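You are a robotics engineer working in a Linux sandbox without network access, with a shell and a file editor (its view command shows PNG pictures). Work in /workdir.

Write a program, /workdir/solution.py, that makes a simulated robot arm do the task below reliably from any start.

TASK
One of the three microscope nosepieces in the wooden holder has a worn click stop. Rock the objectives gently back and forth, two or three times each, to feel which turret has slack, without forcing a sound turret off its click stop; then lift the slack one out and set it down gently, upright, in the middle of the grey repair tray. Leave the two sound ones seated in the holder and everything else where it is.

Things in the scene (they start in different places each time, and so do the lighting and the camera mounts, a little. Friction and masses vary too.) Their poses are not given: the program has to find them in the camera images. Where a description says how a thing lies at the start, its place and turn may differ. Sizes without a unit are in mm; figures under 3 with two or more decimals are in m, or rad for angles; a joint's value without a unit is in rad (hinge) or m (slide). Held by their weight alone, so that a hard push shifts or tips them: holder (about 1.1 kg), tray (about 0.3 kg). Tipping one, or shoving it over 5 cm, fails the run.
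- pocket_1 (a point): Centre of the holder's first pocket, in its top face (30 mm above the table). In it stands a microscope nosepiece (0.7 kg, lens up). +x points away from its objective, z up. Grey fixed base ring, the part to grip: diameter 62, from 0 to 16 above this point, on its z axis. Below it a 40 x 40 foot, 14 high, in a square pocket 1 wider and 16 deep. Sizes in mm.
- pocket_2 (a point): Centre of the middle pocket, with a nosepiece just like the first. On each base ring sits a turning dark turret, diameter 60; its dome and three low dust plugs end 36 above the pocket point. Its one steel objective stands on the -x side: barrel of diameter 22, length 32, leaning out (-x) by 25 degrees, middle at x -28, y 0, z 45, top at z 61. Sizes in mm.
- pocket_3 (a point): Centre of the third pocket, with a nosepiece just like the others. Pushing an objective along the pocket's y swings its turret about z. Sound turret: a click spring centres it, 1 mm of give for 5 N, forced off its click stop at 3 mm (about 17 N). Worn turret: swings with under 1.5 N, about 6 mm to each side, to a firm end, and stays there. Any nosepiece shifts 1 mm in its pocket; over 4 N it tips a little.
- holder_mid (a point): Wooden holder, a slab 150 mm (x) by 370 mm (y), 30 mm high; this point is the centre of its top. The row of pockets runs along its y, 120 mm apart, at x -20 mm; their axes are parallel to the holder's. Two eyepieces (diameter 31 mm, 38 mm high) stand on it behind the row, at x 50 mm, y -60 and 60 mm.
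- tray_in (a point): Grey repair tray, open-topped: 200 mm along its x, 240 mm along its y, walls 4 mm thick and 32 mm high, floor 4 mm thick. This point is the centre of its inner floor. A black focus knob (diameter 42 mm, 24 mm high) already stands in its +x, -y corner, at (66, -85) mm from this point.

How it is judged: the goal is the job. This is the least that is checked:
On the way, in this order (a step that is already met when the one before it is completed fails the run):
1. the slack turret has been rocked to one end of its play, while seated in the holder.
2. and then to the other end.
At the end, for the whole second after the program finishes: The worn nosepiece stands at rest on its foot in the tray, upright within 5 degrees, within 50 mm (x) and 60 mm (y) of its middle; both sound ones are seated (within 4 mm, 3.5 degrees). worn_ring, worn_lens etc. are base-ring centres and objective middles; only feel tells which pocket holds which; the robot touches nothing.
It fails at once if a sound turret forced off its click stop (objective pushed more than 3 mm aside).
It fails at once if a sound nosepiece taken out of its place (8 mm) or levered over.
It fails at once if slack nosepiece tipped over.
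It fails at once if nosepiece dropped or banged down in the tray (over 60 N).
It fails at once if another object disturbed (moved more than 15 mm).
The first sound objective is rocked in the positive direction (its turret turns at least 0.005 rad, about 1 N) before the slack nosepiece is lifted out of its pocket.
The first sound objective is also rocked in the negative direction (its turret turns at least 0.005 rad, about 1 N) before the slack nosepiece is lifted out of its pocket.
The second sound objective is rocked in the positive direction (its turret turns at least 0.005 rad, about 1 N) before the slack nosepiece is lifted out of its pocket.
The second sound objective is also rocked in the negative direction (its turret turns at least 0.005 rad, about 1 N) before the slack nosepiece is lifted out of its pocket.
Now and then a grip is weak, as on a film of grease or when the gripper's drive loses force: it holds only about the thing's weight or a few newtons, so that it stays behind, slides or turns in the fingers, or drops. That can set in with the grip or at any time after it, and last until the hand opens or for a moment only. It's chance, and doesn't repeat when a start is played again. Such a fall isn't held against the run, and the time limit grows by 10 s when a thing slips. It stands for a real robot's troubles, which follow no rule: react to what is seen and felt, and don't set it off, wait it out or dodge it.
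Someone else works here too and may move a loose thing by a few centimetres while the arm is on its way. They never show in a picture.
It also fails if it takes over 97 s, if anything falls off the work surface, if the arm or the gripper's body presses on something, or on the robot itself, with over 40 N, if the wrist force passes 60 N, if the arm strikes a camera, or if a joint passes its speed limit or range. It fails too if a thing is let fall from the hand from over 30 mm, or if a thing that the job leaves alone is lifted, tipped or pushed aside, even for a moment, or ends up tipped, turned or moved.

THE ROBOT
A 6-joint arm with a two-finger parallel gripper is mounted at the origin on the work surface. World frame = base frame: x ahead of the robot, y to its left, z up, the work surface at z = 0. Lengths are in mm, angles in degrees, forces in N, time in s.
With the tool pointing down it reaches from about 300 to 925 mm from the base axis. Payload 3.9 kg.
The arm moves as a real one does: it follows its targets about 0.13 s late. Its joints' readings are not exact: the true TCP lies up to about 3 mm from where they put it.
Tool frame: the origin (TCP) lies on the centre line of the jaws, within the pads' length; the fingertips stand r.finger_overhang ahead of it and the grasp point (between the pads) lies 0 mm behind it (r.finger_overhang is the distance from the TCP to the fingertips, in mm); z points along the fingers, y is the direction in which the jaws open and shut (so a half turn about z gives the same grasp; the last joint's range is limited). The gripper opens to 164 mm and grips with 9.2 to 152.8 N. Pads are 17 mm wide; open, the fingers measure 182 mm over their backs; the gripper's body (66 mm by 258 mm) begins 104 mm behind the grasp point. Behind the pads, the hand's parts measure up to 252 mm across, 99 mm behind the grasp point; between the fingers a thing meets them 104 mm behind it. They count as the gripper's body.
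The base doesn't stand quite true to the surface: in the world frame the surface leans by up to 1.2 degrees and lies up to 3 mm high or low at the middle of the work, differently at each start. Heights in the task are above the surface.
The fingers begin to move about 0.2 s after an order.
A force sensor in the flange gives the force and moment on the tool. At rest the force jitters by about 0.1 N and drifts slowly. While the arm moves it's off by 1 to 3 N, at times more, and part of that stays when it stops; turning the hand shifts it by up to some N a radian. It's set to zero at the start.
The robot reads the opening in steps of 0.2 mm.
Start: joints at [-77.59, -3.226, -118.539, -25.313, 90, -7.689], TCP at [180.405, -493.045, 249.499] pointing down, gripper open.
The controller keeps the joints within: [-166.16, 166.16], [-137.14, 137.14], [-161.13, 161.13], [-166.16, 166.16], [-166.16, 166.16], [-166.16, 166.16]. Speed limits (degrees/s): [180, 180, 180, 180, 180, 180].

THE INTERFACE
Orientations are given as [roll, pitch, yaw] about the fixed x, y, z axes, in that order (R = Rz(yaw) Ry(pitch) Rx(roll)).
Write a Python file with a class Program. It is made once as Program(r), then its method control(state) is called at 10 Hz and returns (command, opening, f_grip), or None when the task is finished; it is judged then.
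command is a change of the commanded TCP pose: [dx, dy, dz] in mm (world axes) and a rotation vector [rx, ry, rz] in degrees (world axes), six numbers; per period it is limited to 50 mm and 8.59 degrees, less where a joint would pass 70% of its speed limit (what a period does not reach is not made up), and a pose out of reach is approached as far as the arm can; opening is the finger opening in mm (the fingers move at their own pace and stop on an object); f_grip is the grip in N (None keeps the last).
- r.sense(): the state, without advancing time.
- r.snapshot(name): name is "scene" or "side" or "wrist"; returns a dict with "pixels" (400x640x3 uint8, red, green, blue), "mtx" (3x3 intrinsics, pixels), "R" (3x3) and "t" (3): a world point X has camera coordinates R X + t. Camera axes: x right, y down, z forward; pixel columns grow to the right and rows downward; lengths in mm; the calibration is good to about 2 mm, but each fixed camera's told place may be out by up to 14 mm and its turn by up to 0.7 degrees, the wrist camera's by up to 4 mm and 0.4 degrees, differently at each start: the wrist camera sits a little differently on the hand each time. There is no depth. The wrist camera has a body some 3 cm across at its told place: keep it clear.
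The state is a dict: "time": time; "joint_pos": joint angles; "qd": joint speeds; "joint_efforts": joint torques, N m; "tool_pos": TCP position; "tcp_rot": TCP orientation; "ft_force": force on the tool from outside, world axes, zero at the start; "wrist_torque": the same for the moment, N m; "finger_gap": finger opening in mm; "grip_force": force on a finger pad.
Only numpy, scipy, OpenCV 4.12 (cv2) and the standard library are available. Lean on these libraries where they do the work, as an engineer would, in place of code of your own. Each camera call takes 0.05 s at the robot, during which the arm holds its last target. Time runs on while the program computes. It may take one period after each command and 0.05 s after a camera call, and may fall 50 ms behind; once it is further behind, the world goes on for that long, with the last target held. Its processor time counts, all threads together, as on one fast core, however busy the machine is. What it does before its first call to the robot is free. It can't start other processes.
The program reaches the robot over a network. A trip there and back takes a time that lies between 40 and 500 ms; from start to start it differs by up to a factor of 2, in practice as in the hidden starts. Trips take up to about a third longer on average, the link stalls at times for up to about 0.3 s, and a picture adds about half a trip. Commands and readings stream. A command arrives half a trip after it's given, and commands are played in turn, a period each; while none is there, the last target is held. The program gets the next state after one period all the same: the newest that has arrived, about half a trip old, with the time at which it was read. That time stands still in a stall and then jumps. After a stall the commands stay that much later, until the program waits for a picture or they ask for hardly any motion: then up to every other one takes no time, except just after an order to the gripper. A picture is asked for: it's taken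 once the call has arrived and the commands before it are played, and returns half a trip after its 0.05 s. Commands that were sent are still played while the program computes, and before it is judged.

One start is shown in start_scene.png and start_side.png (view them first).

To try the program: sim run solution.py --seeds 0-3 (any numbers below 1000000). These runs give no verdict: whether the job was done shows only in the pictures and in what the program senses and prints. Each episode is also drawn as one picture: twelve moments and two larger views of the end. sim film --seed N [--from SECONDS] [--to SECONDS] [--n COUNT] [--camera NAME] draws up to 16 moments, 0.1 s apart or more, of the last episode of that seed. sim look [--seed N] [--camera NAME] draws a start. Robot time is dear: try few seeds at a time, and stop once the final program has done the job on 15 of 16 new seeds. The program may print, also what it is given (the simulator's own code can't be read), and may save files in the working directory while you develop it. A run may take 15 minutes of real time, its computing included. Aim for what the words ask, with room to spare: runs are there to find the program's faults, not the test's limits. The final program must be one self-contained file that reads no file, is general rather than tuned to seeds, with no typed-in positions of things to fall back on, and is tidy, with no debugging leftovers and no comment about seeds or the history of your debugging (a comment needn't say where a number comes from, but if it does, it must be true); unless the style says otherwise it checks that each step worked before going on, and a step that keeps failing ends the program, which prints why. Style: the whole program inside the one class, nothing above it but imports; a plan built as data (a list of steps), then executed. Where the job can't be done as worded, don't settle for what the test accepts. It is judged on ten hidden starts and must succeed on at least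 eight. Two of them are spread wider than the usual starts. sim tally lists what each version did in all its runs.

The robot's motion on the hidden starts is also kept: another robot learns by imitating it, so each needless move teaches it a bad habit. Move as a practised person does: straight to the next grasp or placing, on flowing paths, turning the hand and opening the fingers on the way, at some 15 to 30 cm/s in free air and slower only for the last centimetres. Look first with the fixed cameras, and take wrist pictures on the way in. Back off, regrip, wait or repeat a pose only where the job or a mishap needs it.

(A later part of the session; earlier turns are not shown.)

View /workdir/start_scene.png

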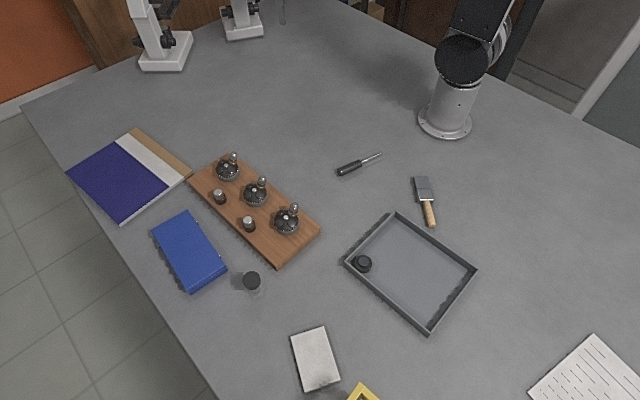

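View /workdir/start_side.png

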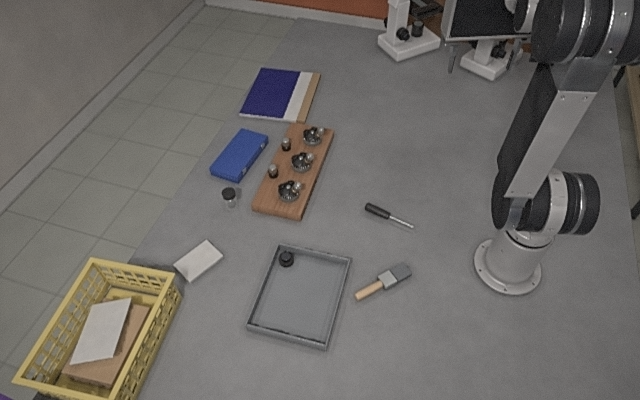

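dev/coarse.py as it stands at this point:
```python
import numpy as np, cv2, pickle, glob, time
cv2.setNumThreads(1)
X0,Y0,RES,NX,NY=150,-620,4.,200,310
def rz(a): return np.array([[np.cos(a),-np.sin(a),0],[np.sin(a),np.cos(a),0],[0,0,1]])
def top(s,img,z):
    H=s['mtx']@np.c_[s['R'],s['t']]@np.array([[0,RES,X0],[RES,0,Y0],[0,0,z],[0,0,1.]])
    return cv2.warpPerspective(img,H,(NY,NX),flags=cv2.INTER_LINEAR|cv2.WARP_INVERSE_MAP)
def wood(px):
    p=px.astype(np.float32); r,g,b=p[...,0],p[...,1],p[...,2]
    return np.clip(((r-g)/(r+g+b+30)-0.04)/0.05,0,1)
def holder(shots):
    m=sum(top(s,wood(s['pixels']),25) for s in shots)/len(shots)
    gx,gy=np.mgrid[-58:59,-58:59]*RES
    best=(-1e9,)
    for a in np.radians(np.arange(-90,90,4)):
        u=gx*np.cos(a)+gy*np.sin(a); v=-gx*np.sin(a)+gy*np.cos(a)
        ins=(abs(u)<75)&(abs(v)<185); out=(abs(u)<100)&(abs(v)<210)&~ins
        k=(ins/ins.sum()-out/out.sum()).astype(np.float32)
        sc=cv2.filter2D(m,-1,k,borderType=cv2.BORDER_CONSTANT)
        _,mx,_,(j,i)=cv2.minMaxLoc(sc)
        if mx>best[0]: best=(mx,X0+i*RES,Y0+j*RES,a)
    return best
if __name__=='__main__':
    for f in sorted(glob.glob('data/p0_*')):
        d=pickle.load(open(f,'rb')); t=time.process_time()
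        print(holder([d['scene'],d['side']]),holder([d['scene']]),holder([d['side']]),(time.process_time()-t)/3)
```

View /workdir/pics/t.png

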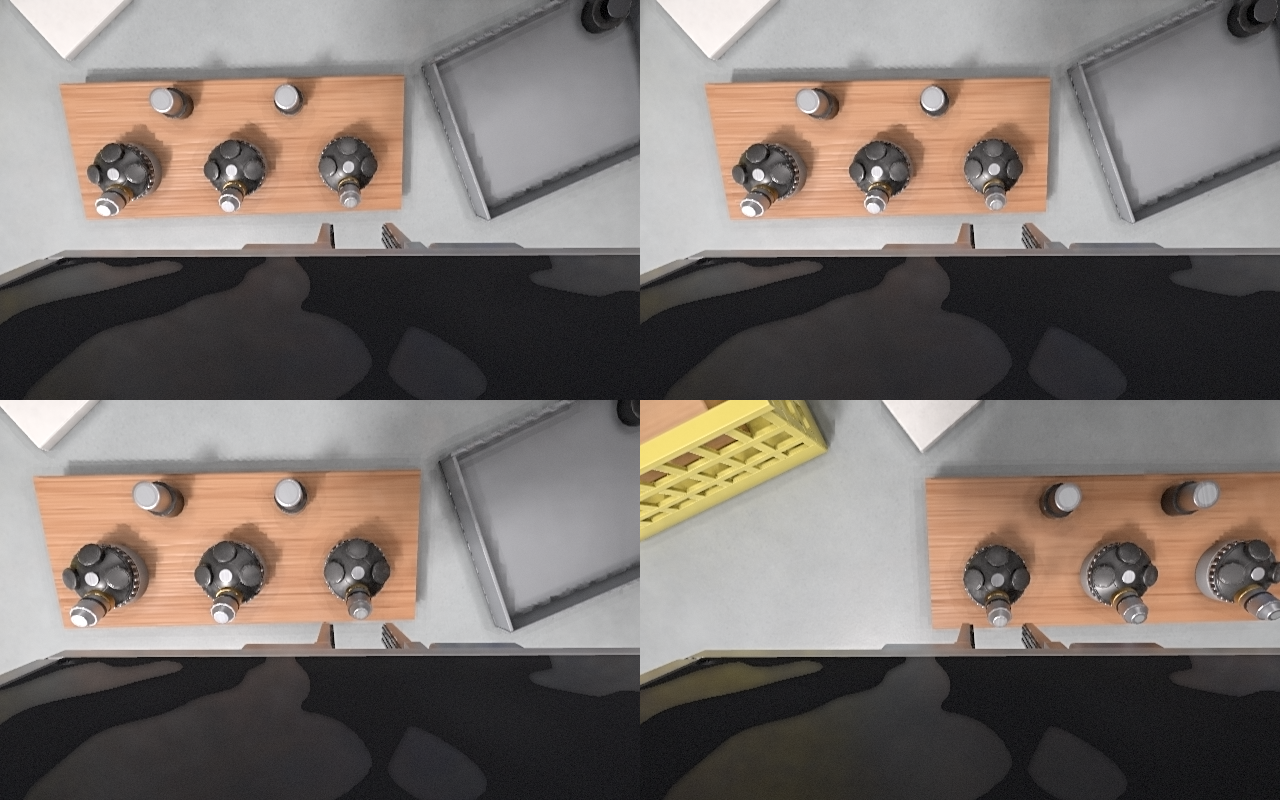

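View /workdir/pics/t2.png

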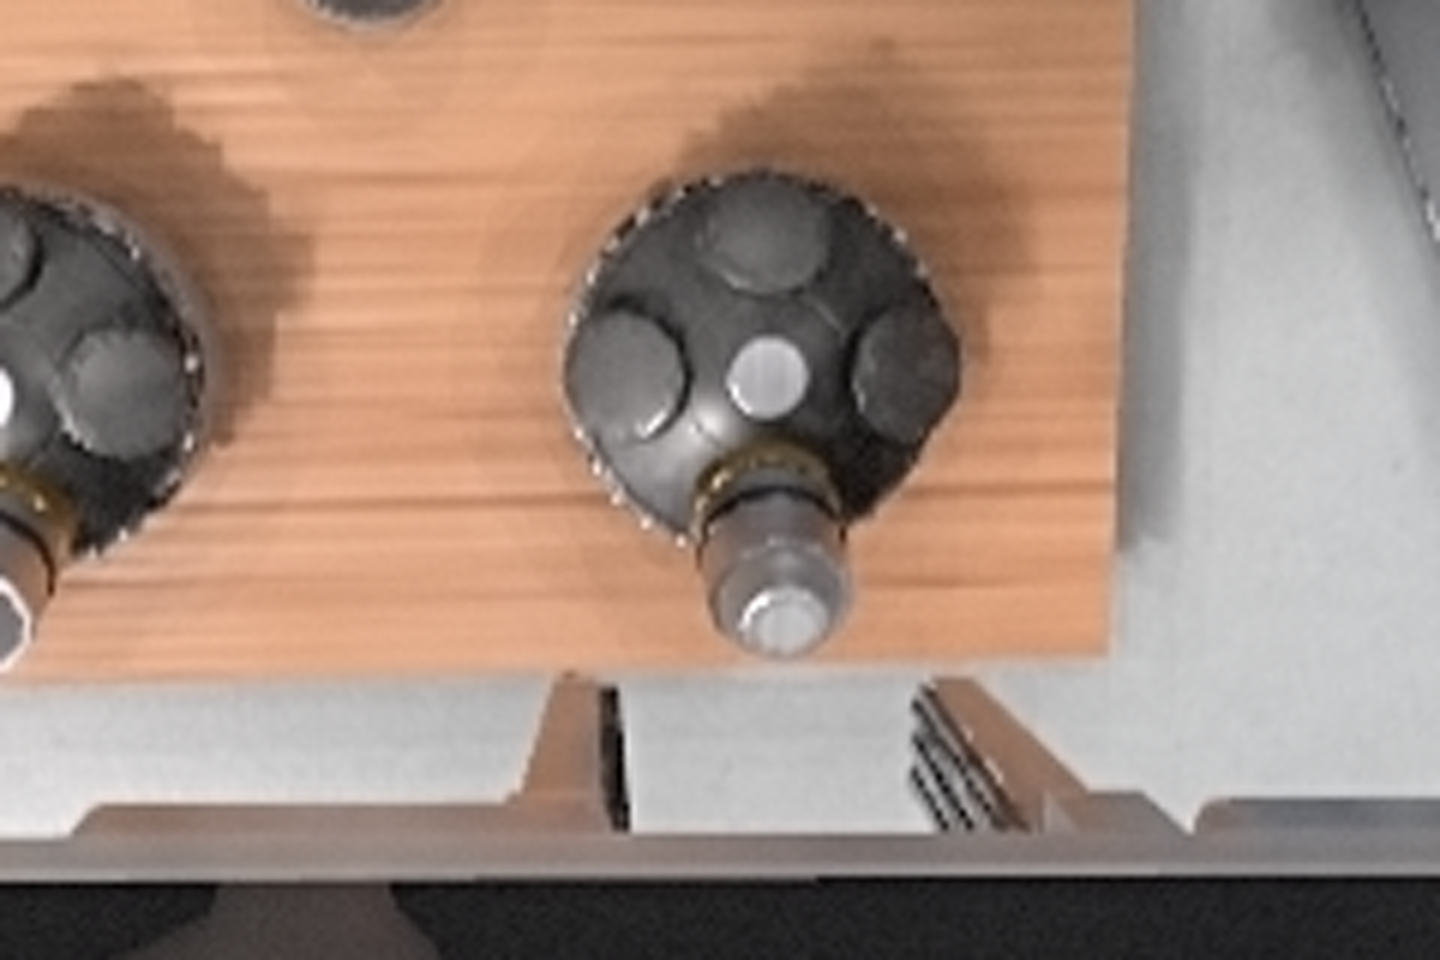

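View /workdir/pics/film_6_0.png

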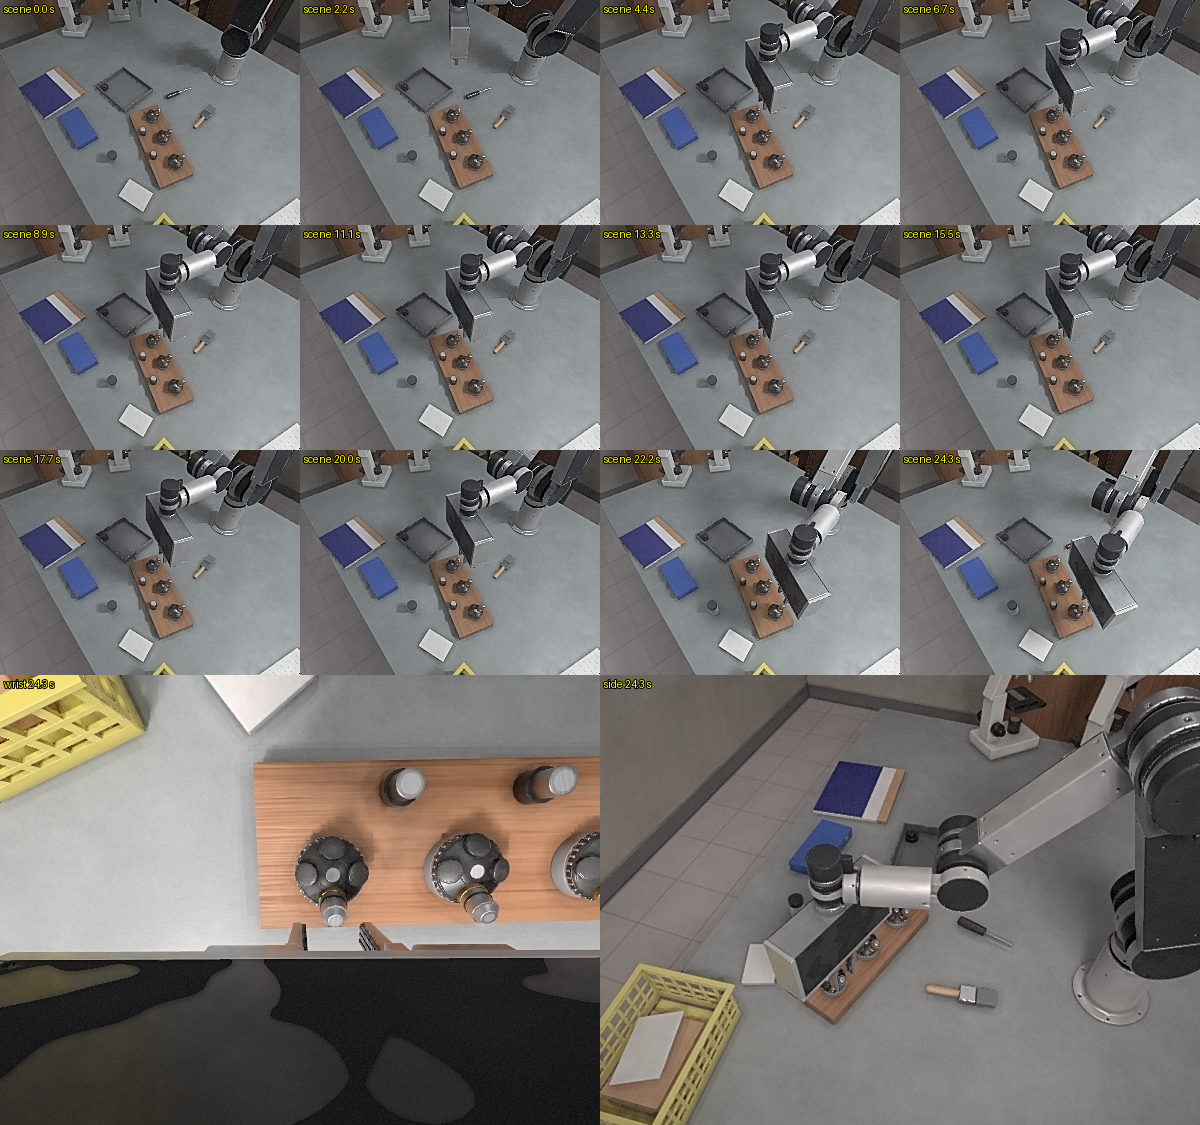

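```bash
cd /workdir; cat > dev/fit1.py <<'E'
import pickle,sys,cv2,numpy as np,glob
from scipy.spatial.transform import Rotation as Ro
from scipy.optimize import least_squares
from scipy.ndimage import map_coordinates
np.set_printoptions(precision=2,suppress=True,linewidth=200)
sys.path.insert(0,'dev'); from coarse import *
def proj(s,X):
    c=(X@s['R'].T+s['t'])@s['mtx'].T; return c[:,:2]/c[:,2:]
def fit(s,q):
    pts=[];nr=[]
    for sg in(-1,1):
        for y in np.arange(-175,176,7): pts.append([75*sg,y,0]);nr.append([sg,0,0])
        for x in np.arange(-68,69,4): pts.append([x,185*sg,0]);nr.append([0,sg,0])
    pts=np.array(pts,float);nr=np.array(nr,float)
    W=lambda q,P:Ro.from_euler('xyz',q[3:]).apply(P)+q[:3]
    px=s['pixels'].astype(np.float32); f=(px[...,0]-px[...,2])/(px.sum(2)+30)
    for reach in (25,6,3):
        u=proj(s,W(q,pts)); tn=proj(s,W(q,pts+np.cross([0,0,1],nr)))-u; n=np.c_[tn[:,1],-tn[:,0]]; n/=np.linalg.norm(n,axis=1)[:,None]
        n*=np.sign(((proj(s,W(q,pts+nr))-u)*n).sum(1))[:,None]
        t=np.arange(-reach-2,reach+2.01,.25); S=u[:,None]+t[None,:,None]*n[:,None]
        pr=map_coordinates(f,[S[...,1],S[...,0]],order=1,cval=np.nan)
        g=pr[:,:-16]-pr[:,16:]; g=np.nan_to_num(g); k=g.argmax(1); ok=g.max(1)>.07
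        i=np.arange(len(k)); 
        d=-np.diff(pr,axis=1); w=np.nan_to_num(d[i[:,None],k[:,None]+np.arange(16)]).clip(0)**2
        off=(w*(t[k[:,None]+np.arange(16)]+.125)).sum(1)/(w.sum(1)+1e-12)
        e=u+off[:,None]*n
        res=lambda q:((proj(s,W(q,pts))-e)*n).sum(1)[ok]
        q=least_squares(res,q,loss='cauchy',f_scale=.4 if reach<10 else 2,x_scale=[1,1,1,.01,.01,.01]).x
    return q,res(q),ok
for f in ('data/p1_1729.pkl','data/p1_1730.pkl'):
    log,pics=pickle.load(open(f,'rb'))
    _,x,y,a=holder(pics[:2]); print(x,y,np.degrees(a))
    for s in pics[3:]:
        q,r,ok=fit(s,np.array([x,y,30,0,0,a])); print(q[:3],np.degrees(q[3:]),ok.sum(),np.median(abs(r)),-s['R'].T@s['t'])
    q,r,ok=fit(pics[4],np.array([x,y,30,0,0,a]));print(r)
ims=[]
for f in sorted(glob.glob('data/p0_*')):
    d=pickle.load(open(f,'rb')); s=d['wrist']; st=d['st']
    T=Ro.from_euler('xyz',st['tcp_rot'],degrees=True)
    P=np.array([[x,y,z] for y in(-82,82) for x in(-8.5,8.5) for z in (11,-20)],float)
    u=proj(s,T.apply(P)+st['tool_pos'])
    im=cv2.resize(s['pixels'][210:260,:,::-1],None,fx=8,fy=8,interpolation=cv2.INTER_NEAREST)
    for a in u: cv2.circle(im,(int((a[0]+.5)*8),int((a[1]+.5-210)*8)),3,(0,0,255),-1)
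    ims.append(np.hstack([im[:,215*8:275*8],im[:,440*8:500*8]]))
print(u, T.inv().apply(-s['R'].T@s['t']-st['tool_pos']))
cv2.imwrite('pics/t.png',np.hstack([np.vstack(ims[:2]),np.vstack(ims[2:])]))
E
python3 dev/fit1.py
```

View /workdir/pics/t.png

```text
574.0 104.0 -18.0
[585.71  98.63  39.33] [  0.8    0.06 -16.85] 169 0.17805499736480923 [562.39   0.04 373.67]
[585.68  98.68  39.25] [  0.79   0.14 -16.83] 169 0.21073053396803998 [566.08   5.25 372.82]
[585.45  98.16  38.39] [  1.11   0.1  -16.88] 165 0.21019239047099836 [566.13   5.3  337.95]
[584.15  99.11  35.14] [  1.33   0.14 -16.82] 124 0.13073271230983957 [640.27 233.4  337.83]
[ 0.6   0.27  0.23  0.32  0.26  0.42 -0.04 -0.74 -0.27  0.07 -0.03  0.07 -0.37 -0.21 -0.21 -0.27 -0.13 -0.07  0.11 -0.28 -0.29 -0.23 -0.29 -0.12 -0.16 -0.15 -0.68 -1.06 -0.27 -0.09 -0.05  0.03  0.08
  0.12 -0.22 -0.15 -0.07 -0.   -0.08  0.17  0.21  0.26 -0.17 -0.02 -0.09 -0.59 -0.46 -0.26  0.48  0.48  0.5   0.15 -0.64 -0.52 -0.08 -0.26  0.01 -0.07 -0.04  0.03  0.05 -0.67 -0.63 -0.43 -0.17 -0.12
  0.01  0.23  0.3  -0.33 -0.11 -0.1   0.05  0.07  0.06  0.21  0.36  0.4   0.09  0.59  0.31  0.25  0.65  0.28  0.28  0.04  0.35  0.14 -0.16 -0.21 -0.15 -0.07  0.   -0.11 -0.08  0.37  0.64  0.58  0.6
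  0.49 -0.11 -0.27  0.04  0.04 -0.56 -0.53 -0.44 -0.49 -0.45 -0.39 -0.37 -0.48 -0.18  0.27  0.43  0.32  0.43 -0.33 -0.68 -1.03 -0.95 -1.03 -1.04 -1.14 -1.1  -0.51 -0.48 -0.54 -0.45 -0.22 -0.3   0.24
  0.3   0.25  0.12  0.05  0.04  0.08  0.09  0.32  0.14 -0.11 -0.07 -0.02 -0.09  0.13  0.17  0.05 -0.12  0.09  0.06  0.33  0.12  0.05 -0.23  0.08 -0.01 -0.04 -0.08  0.08 -0.02 -0.09  0.09 -0.04 -0.14
 -0.16  0.16  0.01  0.11]
558.0 -128.0 14.0
[ 556.22 -131.71   33.36] [ 0.06  0.87 15.25] 163 0.2555878434579228 [ 600.34 -219.11  373.72]
[ 556.23 -131.73   33.11] [ 0.12  0.78 15.18] 160 0.20413708043839823 [ 603.37 -216.05  372.86]
[ 556.12 -131.95   32.85] [ 0.19  0.89 15.25] 156 0.2271256666086864 [ 603.42 -216.01  337.98]
[ 555.28 -131.49   31.47] [ 0.89  0.98 15.16] 123 0.14967763695002126 [545.36  16.73 337.83]
[ 0.22  0.32 -1.4  -0.19 -0.2  -0.48  0.3   0.37  0.29 -0.34 -0.92 -0.96 -0.93  0.24  0.42  0.7  -0.08 -0.15 -0.12  0.15  0.09 -0.69 -0.59 -0.53 -0.53 -0.65 -0.81 -0.81 -0.97 -0.92 -0.89 -0.81 -0.87
 -0.68 -0.67 -0.76 -0.52 -0.52 -0.5   0.42  0.43  0.3  -0.5   0.26  0.26 -0.15 -0.11 -0.05 -0.19  0.2   0.13  0.42  0.27  0.36  0.21 -0.15 -0.05 -0.18  0.16  0.05  0.03  0.19 -0.33 -0.46 -0.16 -0.15
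  0.07  0.05  0.03  0.14  0.25  0.18 -0.16 -0.1   0.12  0.24 -0.01 -0.02 -0.24  0.36  0.56  0.2   0.01 -0.28 -0.15  0.14  0.02  0.6   0.47  0.4  -0.03 -0.18 -0.18 -0.2  -0.42 -0.46 -0.45 -0.63 -0.34
 -0.7  -0.42 -0.89 -0.35  0.17  0.11  0.16  0.13 -0.16 -0.45 -0.66 -0.75 -0.89 -0.93 -1.04 -0.98 -0.59 -0.59 -0.39 -0.41 -0.6  -0.32 -0.02  0.31  0.34  0.28 -0.09  0.11  0.04  0.27  0.01 -0.06  0.18
 -0.16  0.17  0.17 -0.03 -0.06 -0.04  0.16  0.12 -0.08  0.13  0.12  0.18  0.04 -0.14  0.06  0.    0.01  0.14 -0.13  0.12  0.    0.02  0.09  0.15 -0.07 -0.04  0.01 -0.06]
[[258.64 238.01]
 [248.8  251.78]
 [257.64 218.3 ]
 [247.49 229.47]
 [455.36 238.08]
 [473.38 251.89]
 [457.21 218.34]
 [475.79 229.54]] [  70.99  -23.96 -222.34]
```

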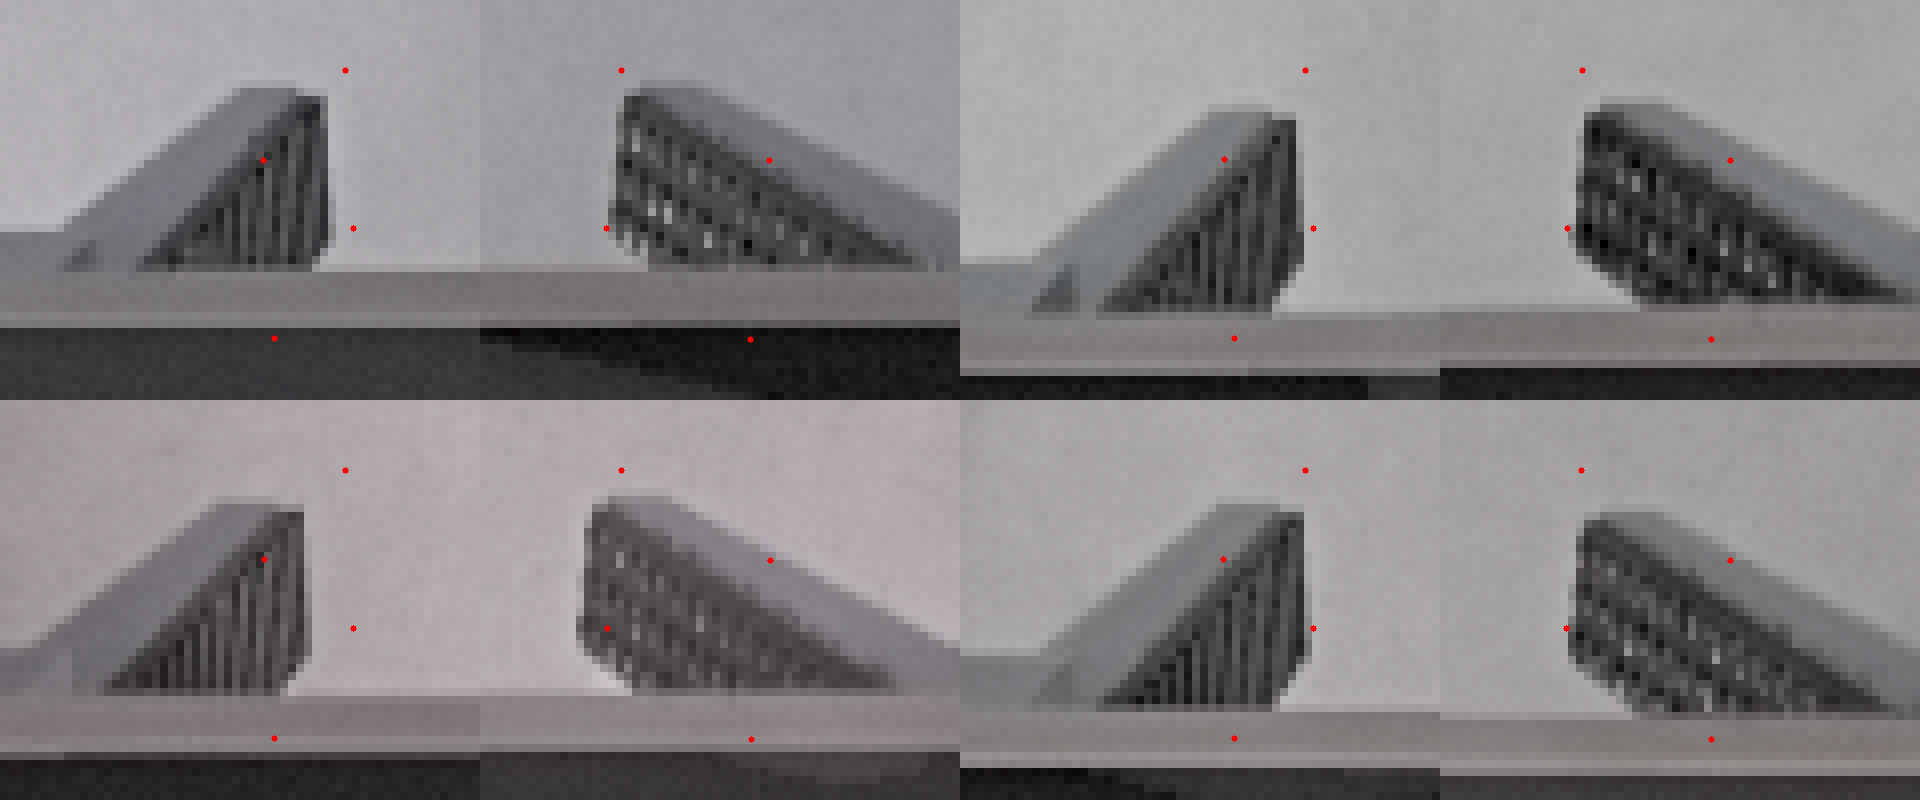

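```bash
cd /workdir; cat > dev/vis.py <<'E'
from scipy.optimize import least_squares
from scipy.ndimage import map_coordinates
def proj(s,X):
    c=(X@s['R'].T+s['t'])@s['mtx'].T; return c[:,:2]/c[:,2:]
def fit(s,q):
    pts=[];nr=[]
    for sg in(-1,1):
        for y in np.arange(-175,176,5): pts.append([75*sg,y,0]);nr.append([sg,0,0])
        for x in np.arange(-68,69,2): pts.append([x,185*sg,0]);nr.append([0,sg,0])
    pts=np.array(pts,float);nr=np.array(nr,float)
    W=lambda q,P:Ro.from_euler('xyz',q[3:]).apply(P)+q[:3]
    px=s['pixels'].astype(np.float32); f=(px[...,0]-px[...,2])
    for reach in (25,6,3):
        u=proj(s,W(q,pts)); tn=proj(s,W(q,pts+np.cross([0,0,1],nr)))-u; n=np.c_[tn[:,1],-tn[:,0]]; n/=np.linalg.norm(n,axis=1)[:,None]
        n*=np.sign(((proj(s,W(q,pts+nr))-u)*n).sum(1))[:,None]
        t=np.arange(-reach-3,reach+3.01,.25); S=u[:,None]+t[None,:,None]*n[:,None]
        pr=map_coordinates(f,[S[...,1],S[...,0]],order=1,cval=np.nan)
        g=pr[:,:-24]-pr[:,24:]; g=np.nan_to_num(g); 
        gs=np.nan_to_num(pr[:,8:-16]-pr[:,16:-8]); k=gs.argmax(1); i=np.arange(len(k)); ok=g[i,k]>25
        d=-np.diff(pr,axis=1); w=np.nan_to_num(d[i[:,None],k[:,None]+np.arange(24)]).clip(0)**2
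        off=(w*(t[k[:,None]+np.arange(24)]+.125)).sum(1)/(w.sum(1)+1e-12)
        e=u+off[:,None]*n
        res=lambda q:((proj(s,W(q,pts))-e)*n).sum(1)[ok]
        q=least_squares(res,q,loss='cauchy',f_scale=.5 if reach<10 else 2,x_scale=[1,1,1,.01,.01,.01]).x
    return q,res(q),ok
def calib(s,st):
    T=Ro.from_euler('xyz',st['tcp_rot'],degrees=True); W=lambda P:T.apply(P)+st['tool_pos']
    g=cv2.cvtColor(s['pixels'],cv2.COLOR_RGB2GRAY).astype(np.float32)
    tips=[];seen=[];sc=[]
    for sg in(-1,1):
        h=st['finger_gap']/2
        tip=W([[0,sg*h,11]]); c=proj(s,tip)[0]; o=np.round(c).astype(int)-26
        big=cv2.resize(g[o[1]:o[1]+53,o[0]:o[0]+53],None,fx=4,fy=4,interpolation=cv2.INTER_LINEAR)
        def poly(P):
            m=np.zeros((212,212),np.uint8); cv2.fillConvexPoly(m,np.round(((proj(s,W(P))-o+.5)*4-.5)*16).astype(np.int32),1,shift=4); return m.astype(np.float32)
        pad=poly([[-8,sg*h,11],[8,sg*h,11],[8,sg*h,3],[-8,sg*h,3]]) 
        pad=poly([[-8,sg*h,11],[8,sg*h,11],[8,sg*(h+2),11],[-8,sg*(h+2),11]])
        wide=poly([[-10,sg*(h-2),11],[10,sg*(h-2),11],[10,sg*(h+2),11],[-10,sg*(h+2),11]])-pad
        k=(wide/wide.sum()-pad/pad.sum())[48:-48,48:-48]
        m=cv2.matchTemplate(big,k,cv2.TM_CCORR); _,mx,_,l=cv2.minMaxLoc(m)
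        tips.append(tip[0]); seen.append(c+(np.array(l)-48)/4); sc.append(mx)
    tips=np.array(tips);seen=np.array(seen)
    r=least_squares(lambda d:(proj(dict(s,t=s['t']+d),tips)-seen).ravel(),np.zeros(3))
    return r.x,sc,seen-proj(s,tips)
E
cat > dev/t1.py <<'E'
import pickle,sys,glob
sys.path.insert(0,'dev'); from coarse import *
from scipy.spatial.transform import Rotation as Ro
np.set_printoptions(precision=2,suppress=True,linewidth=200)
exec(open('dev/vis.py').read())
for f in sorted(glob.glob('data/p0_*')):
    d=pickle.load(open(f,'rb')); print(calib(d['wrist'],d['st']))
for f in ('data/p1_1729.pkl','data/p1_1730.pkl'):
    log,pics=pickle.load(open(f,'rb'))
    _,x,y,a=holder(pics[:2]); d,*o=calib(pics[2],pics[2]['st']); print(d,o)
    for s in pics[3:]:
        s=dict(s,t=s['t']+d)
        q,r,ok=fit(s,np.array([x,y,30,0,0,a])); print(q[:3],np.degrees(q[3:]),ok.sum(),np.median(abs(r)),-s['R'].T@s['t'])
E
python3 dev/t1.py
```

```text
(array([-1.31,  1.69, -3.92]), [91.78307342529297, 69.52936553955078], array([[-2.75,  3.  ],
       [ 0.5 ,  2.  ]]))
(array([-3.93,  3.27, -2.43]), [78.23258209228516, 81.82915496826172], array([[-5.5 ,  4.75],
       [-3.5 ,  3.75]]))
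(array([-0.45,  3.98, -2.43]), [95.90042114257812, 98.47796630859375], array([[-1.25,  5.75],
       [ 0.75,  4.5 ]]))
(array([-0.2 ,  4.25, -0.92]), [89.24632263183594, 83.85408020019531], array([[-0.5 ,  5.  ],
       [ 0.25,  5.5 ]]))
[-0.45  3.98 -2.43] [[95.74762725830078, 98.14900207519531], array([[-1.25,  5.75],
       [ 0.75,  4.5 ]])]
[588.3   97.1   35.04] [  1.25   0.1  -16.82] 280 0.05311716967250471 [565.48  -1.46 370.48]
[588.29  97.15  34.99] [  1.23   0.15 -16.82] 280 0.06294829889730066 [569.18   3.77 369.63]
[588.22  96.71  34.78] [  1.29   0.13 -16.82] 274 0.05611314462318498 [569.23   3.83 334.76]
[586.97  97.77  31.86] [  1.3   -0.11 -16.84] 198 0.06260657353482144 [643.37 231.92 334.64]
[-3.93  3.27 -2.43] [[78.20294952392578, 81.559814453125], array([[-5.5 ,  4.75],
       [-3.5 ,  3.75]])]
[ 559.34 -134.83   29.6 ] [ 0.22  0.85 15.24] 276 0.06071121048073465 [ 603.86 -222.32  370.67]
[ 559.37 -134.92   29.44] [ 0.28  0.83 15.24] 271 0.0681132585029404 [ 606.94 -219.21  369.81]
[ 559.37 -135.06   29.38] [ 0.3   0.84 15.24] 263 0.07799252560098842 [ 606.99 -219.17  334.93]
[ 558.54 -134.44   27.69] [ 0.44  0.97 15.24] 188 0.06997478150881342 [548.93  13.57 334.78]
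```

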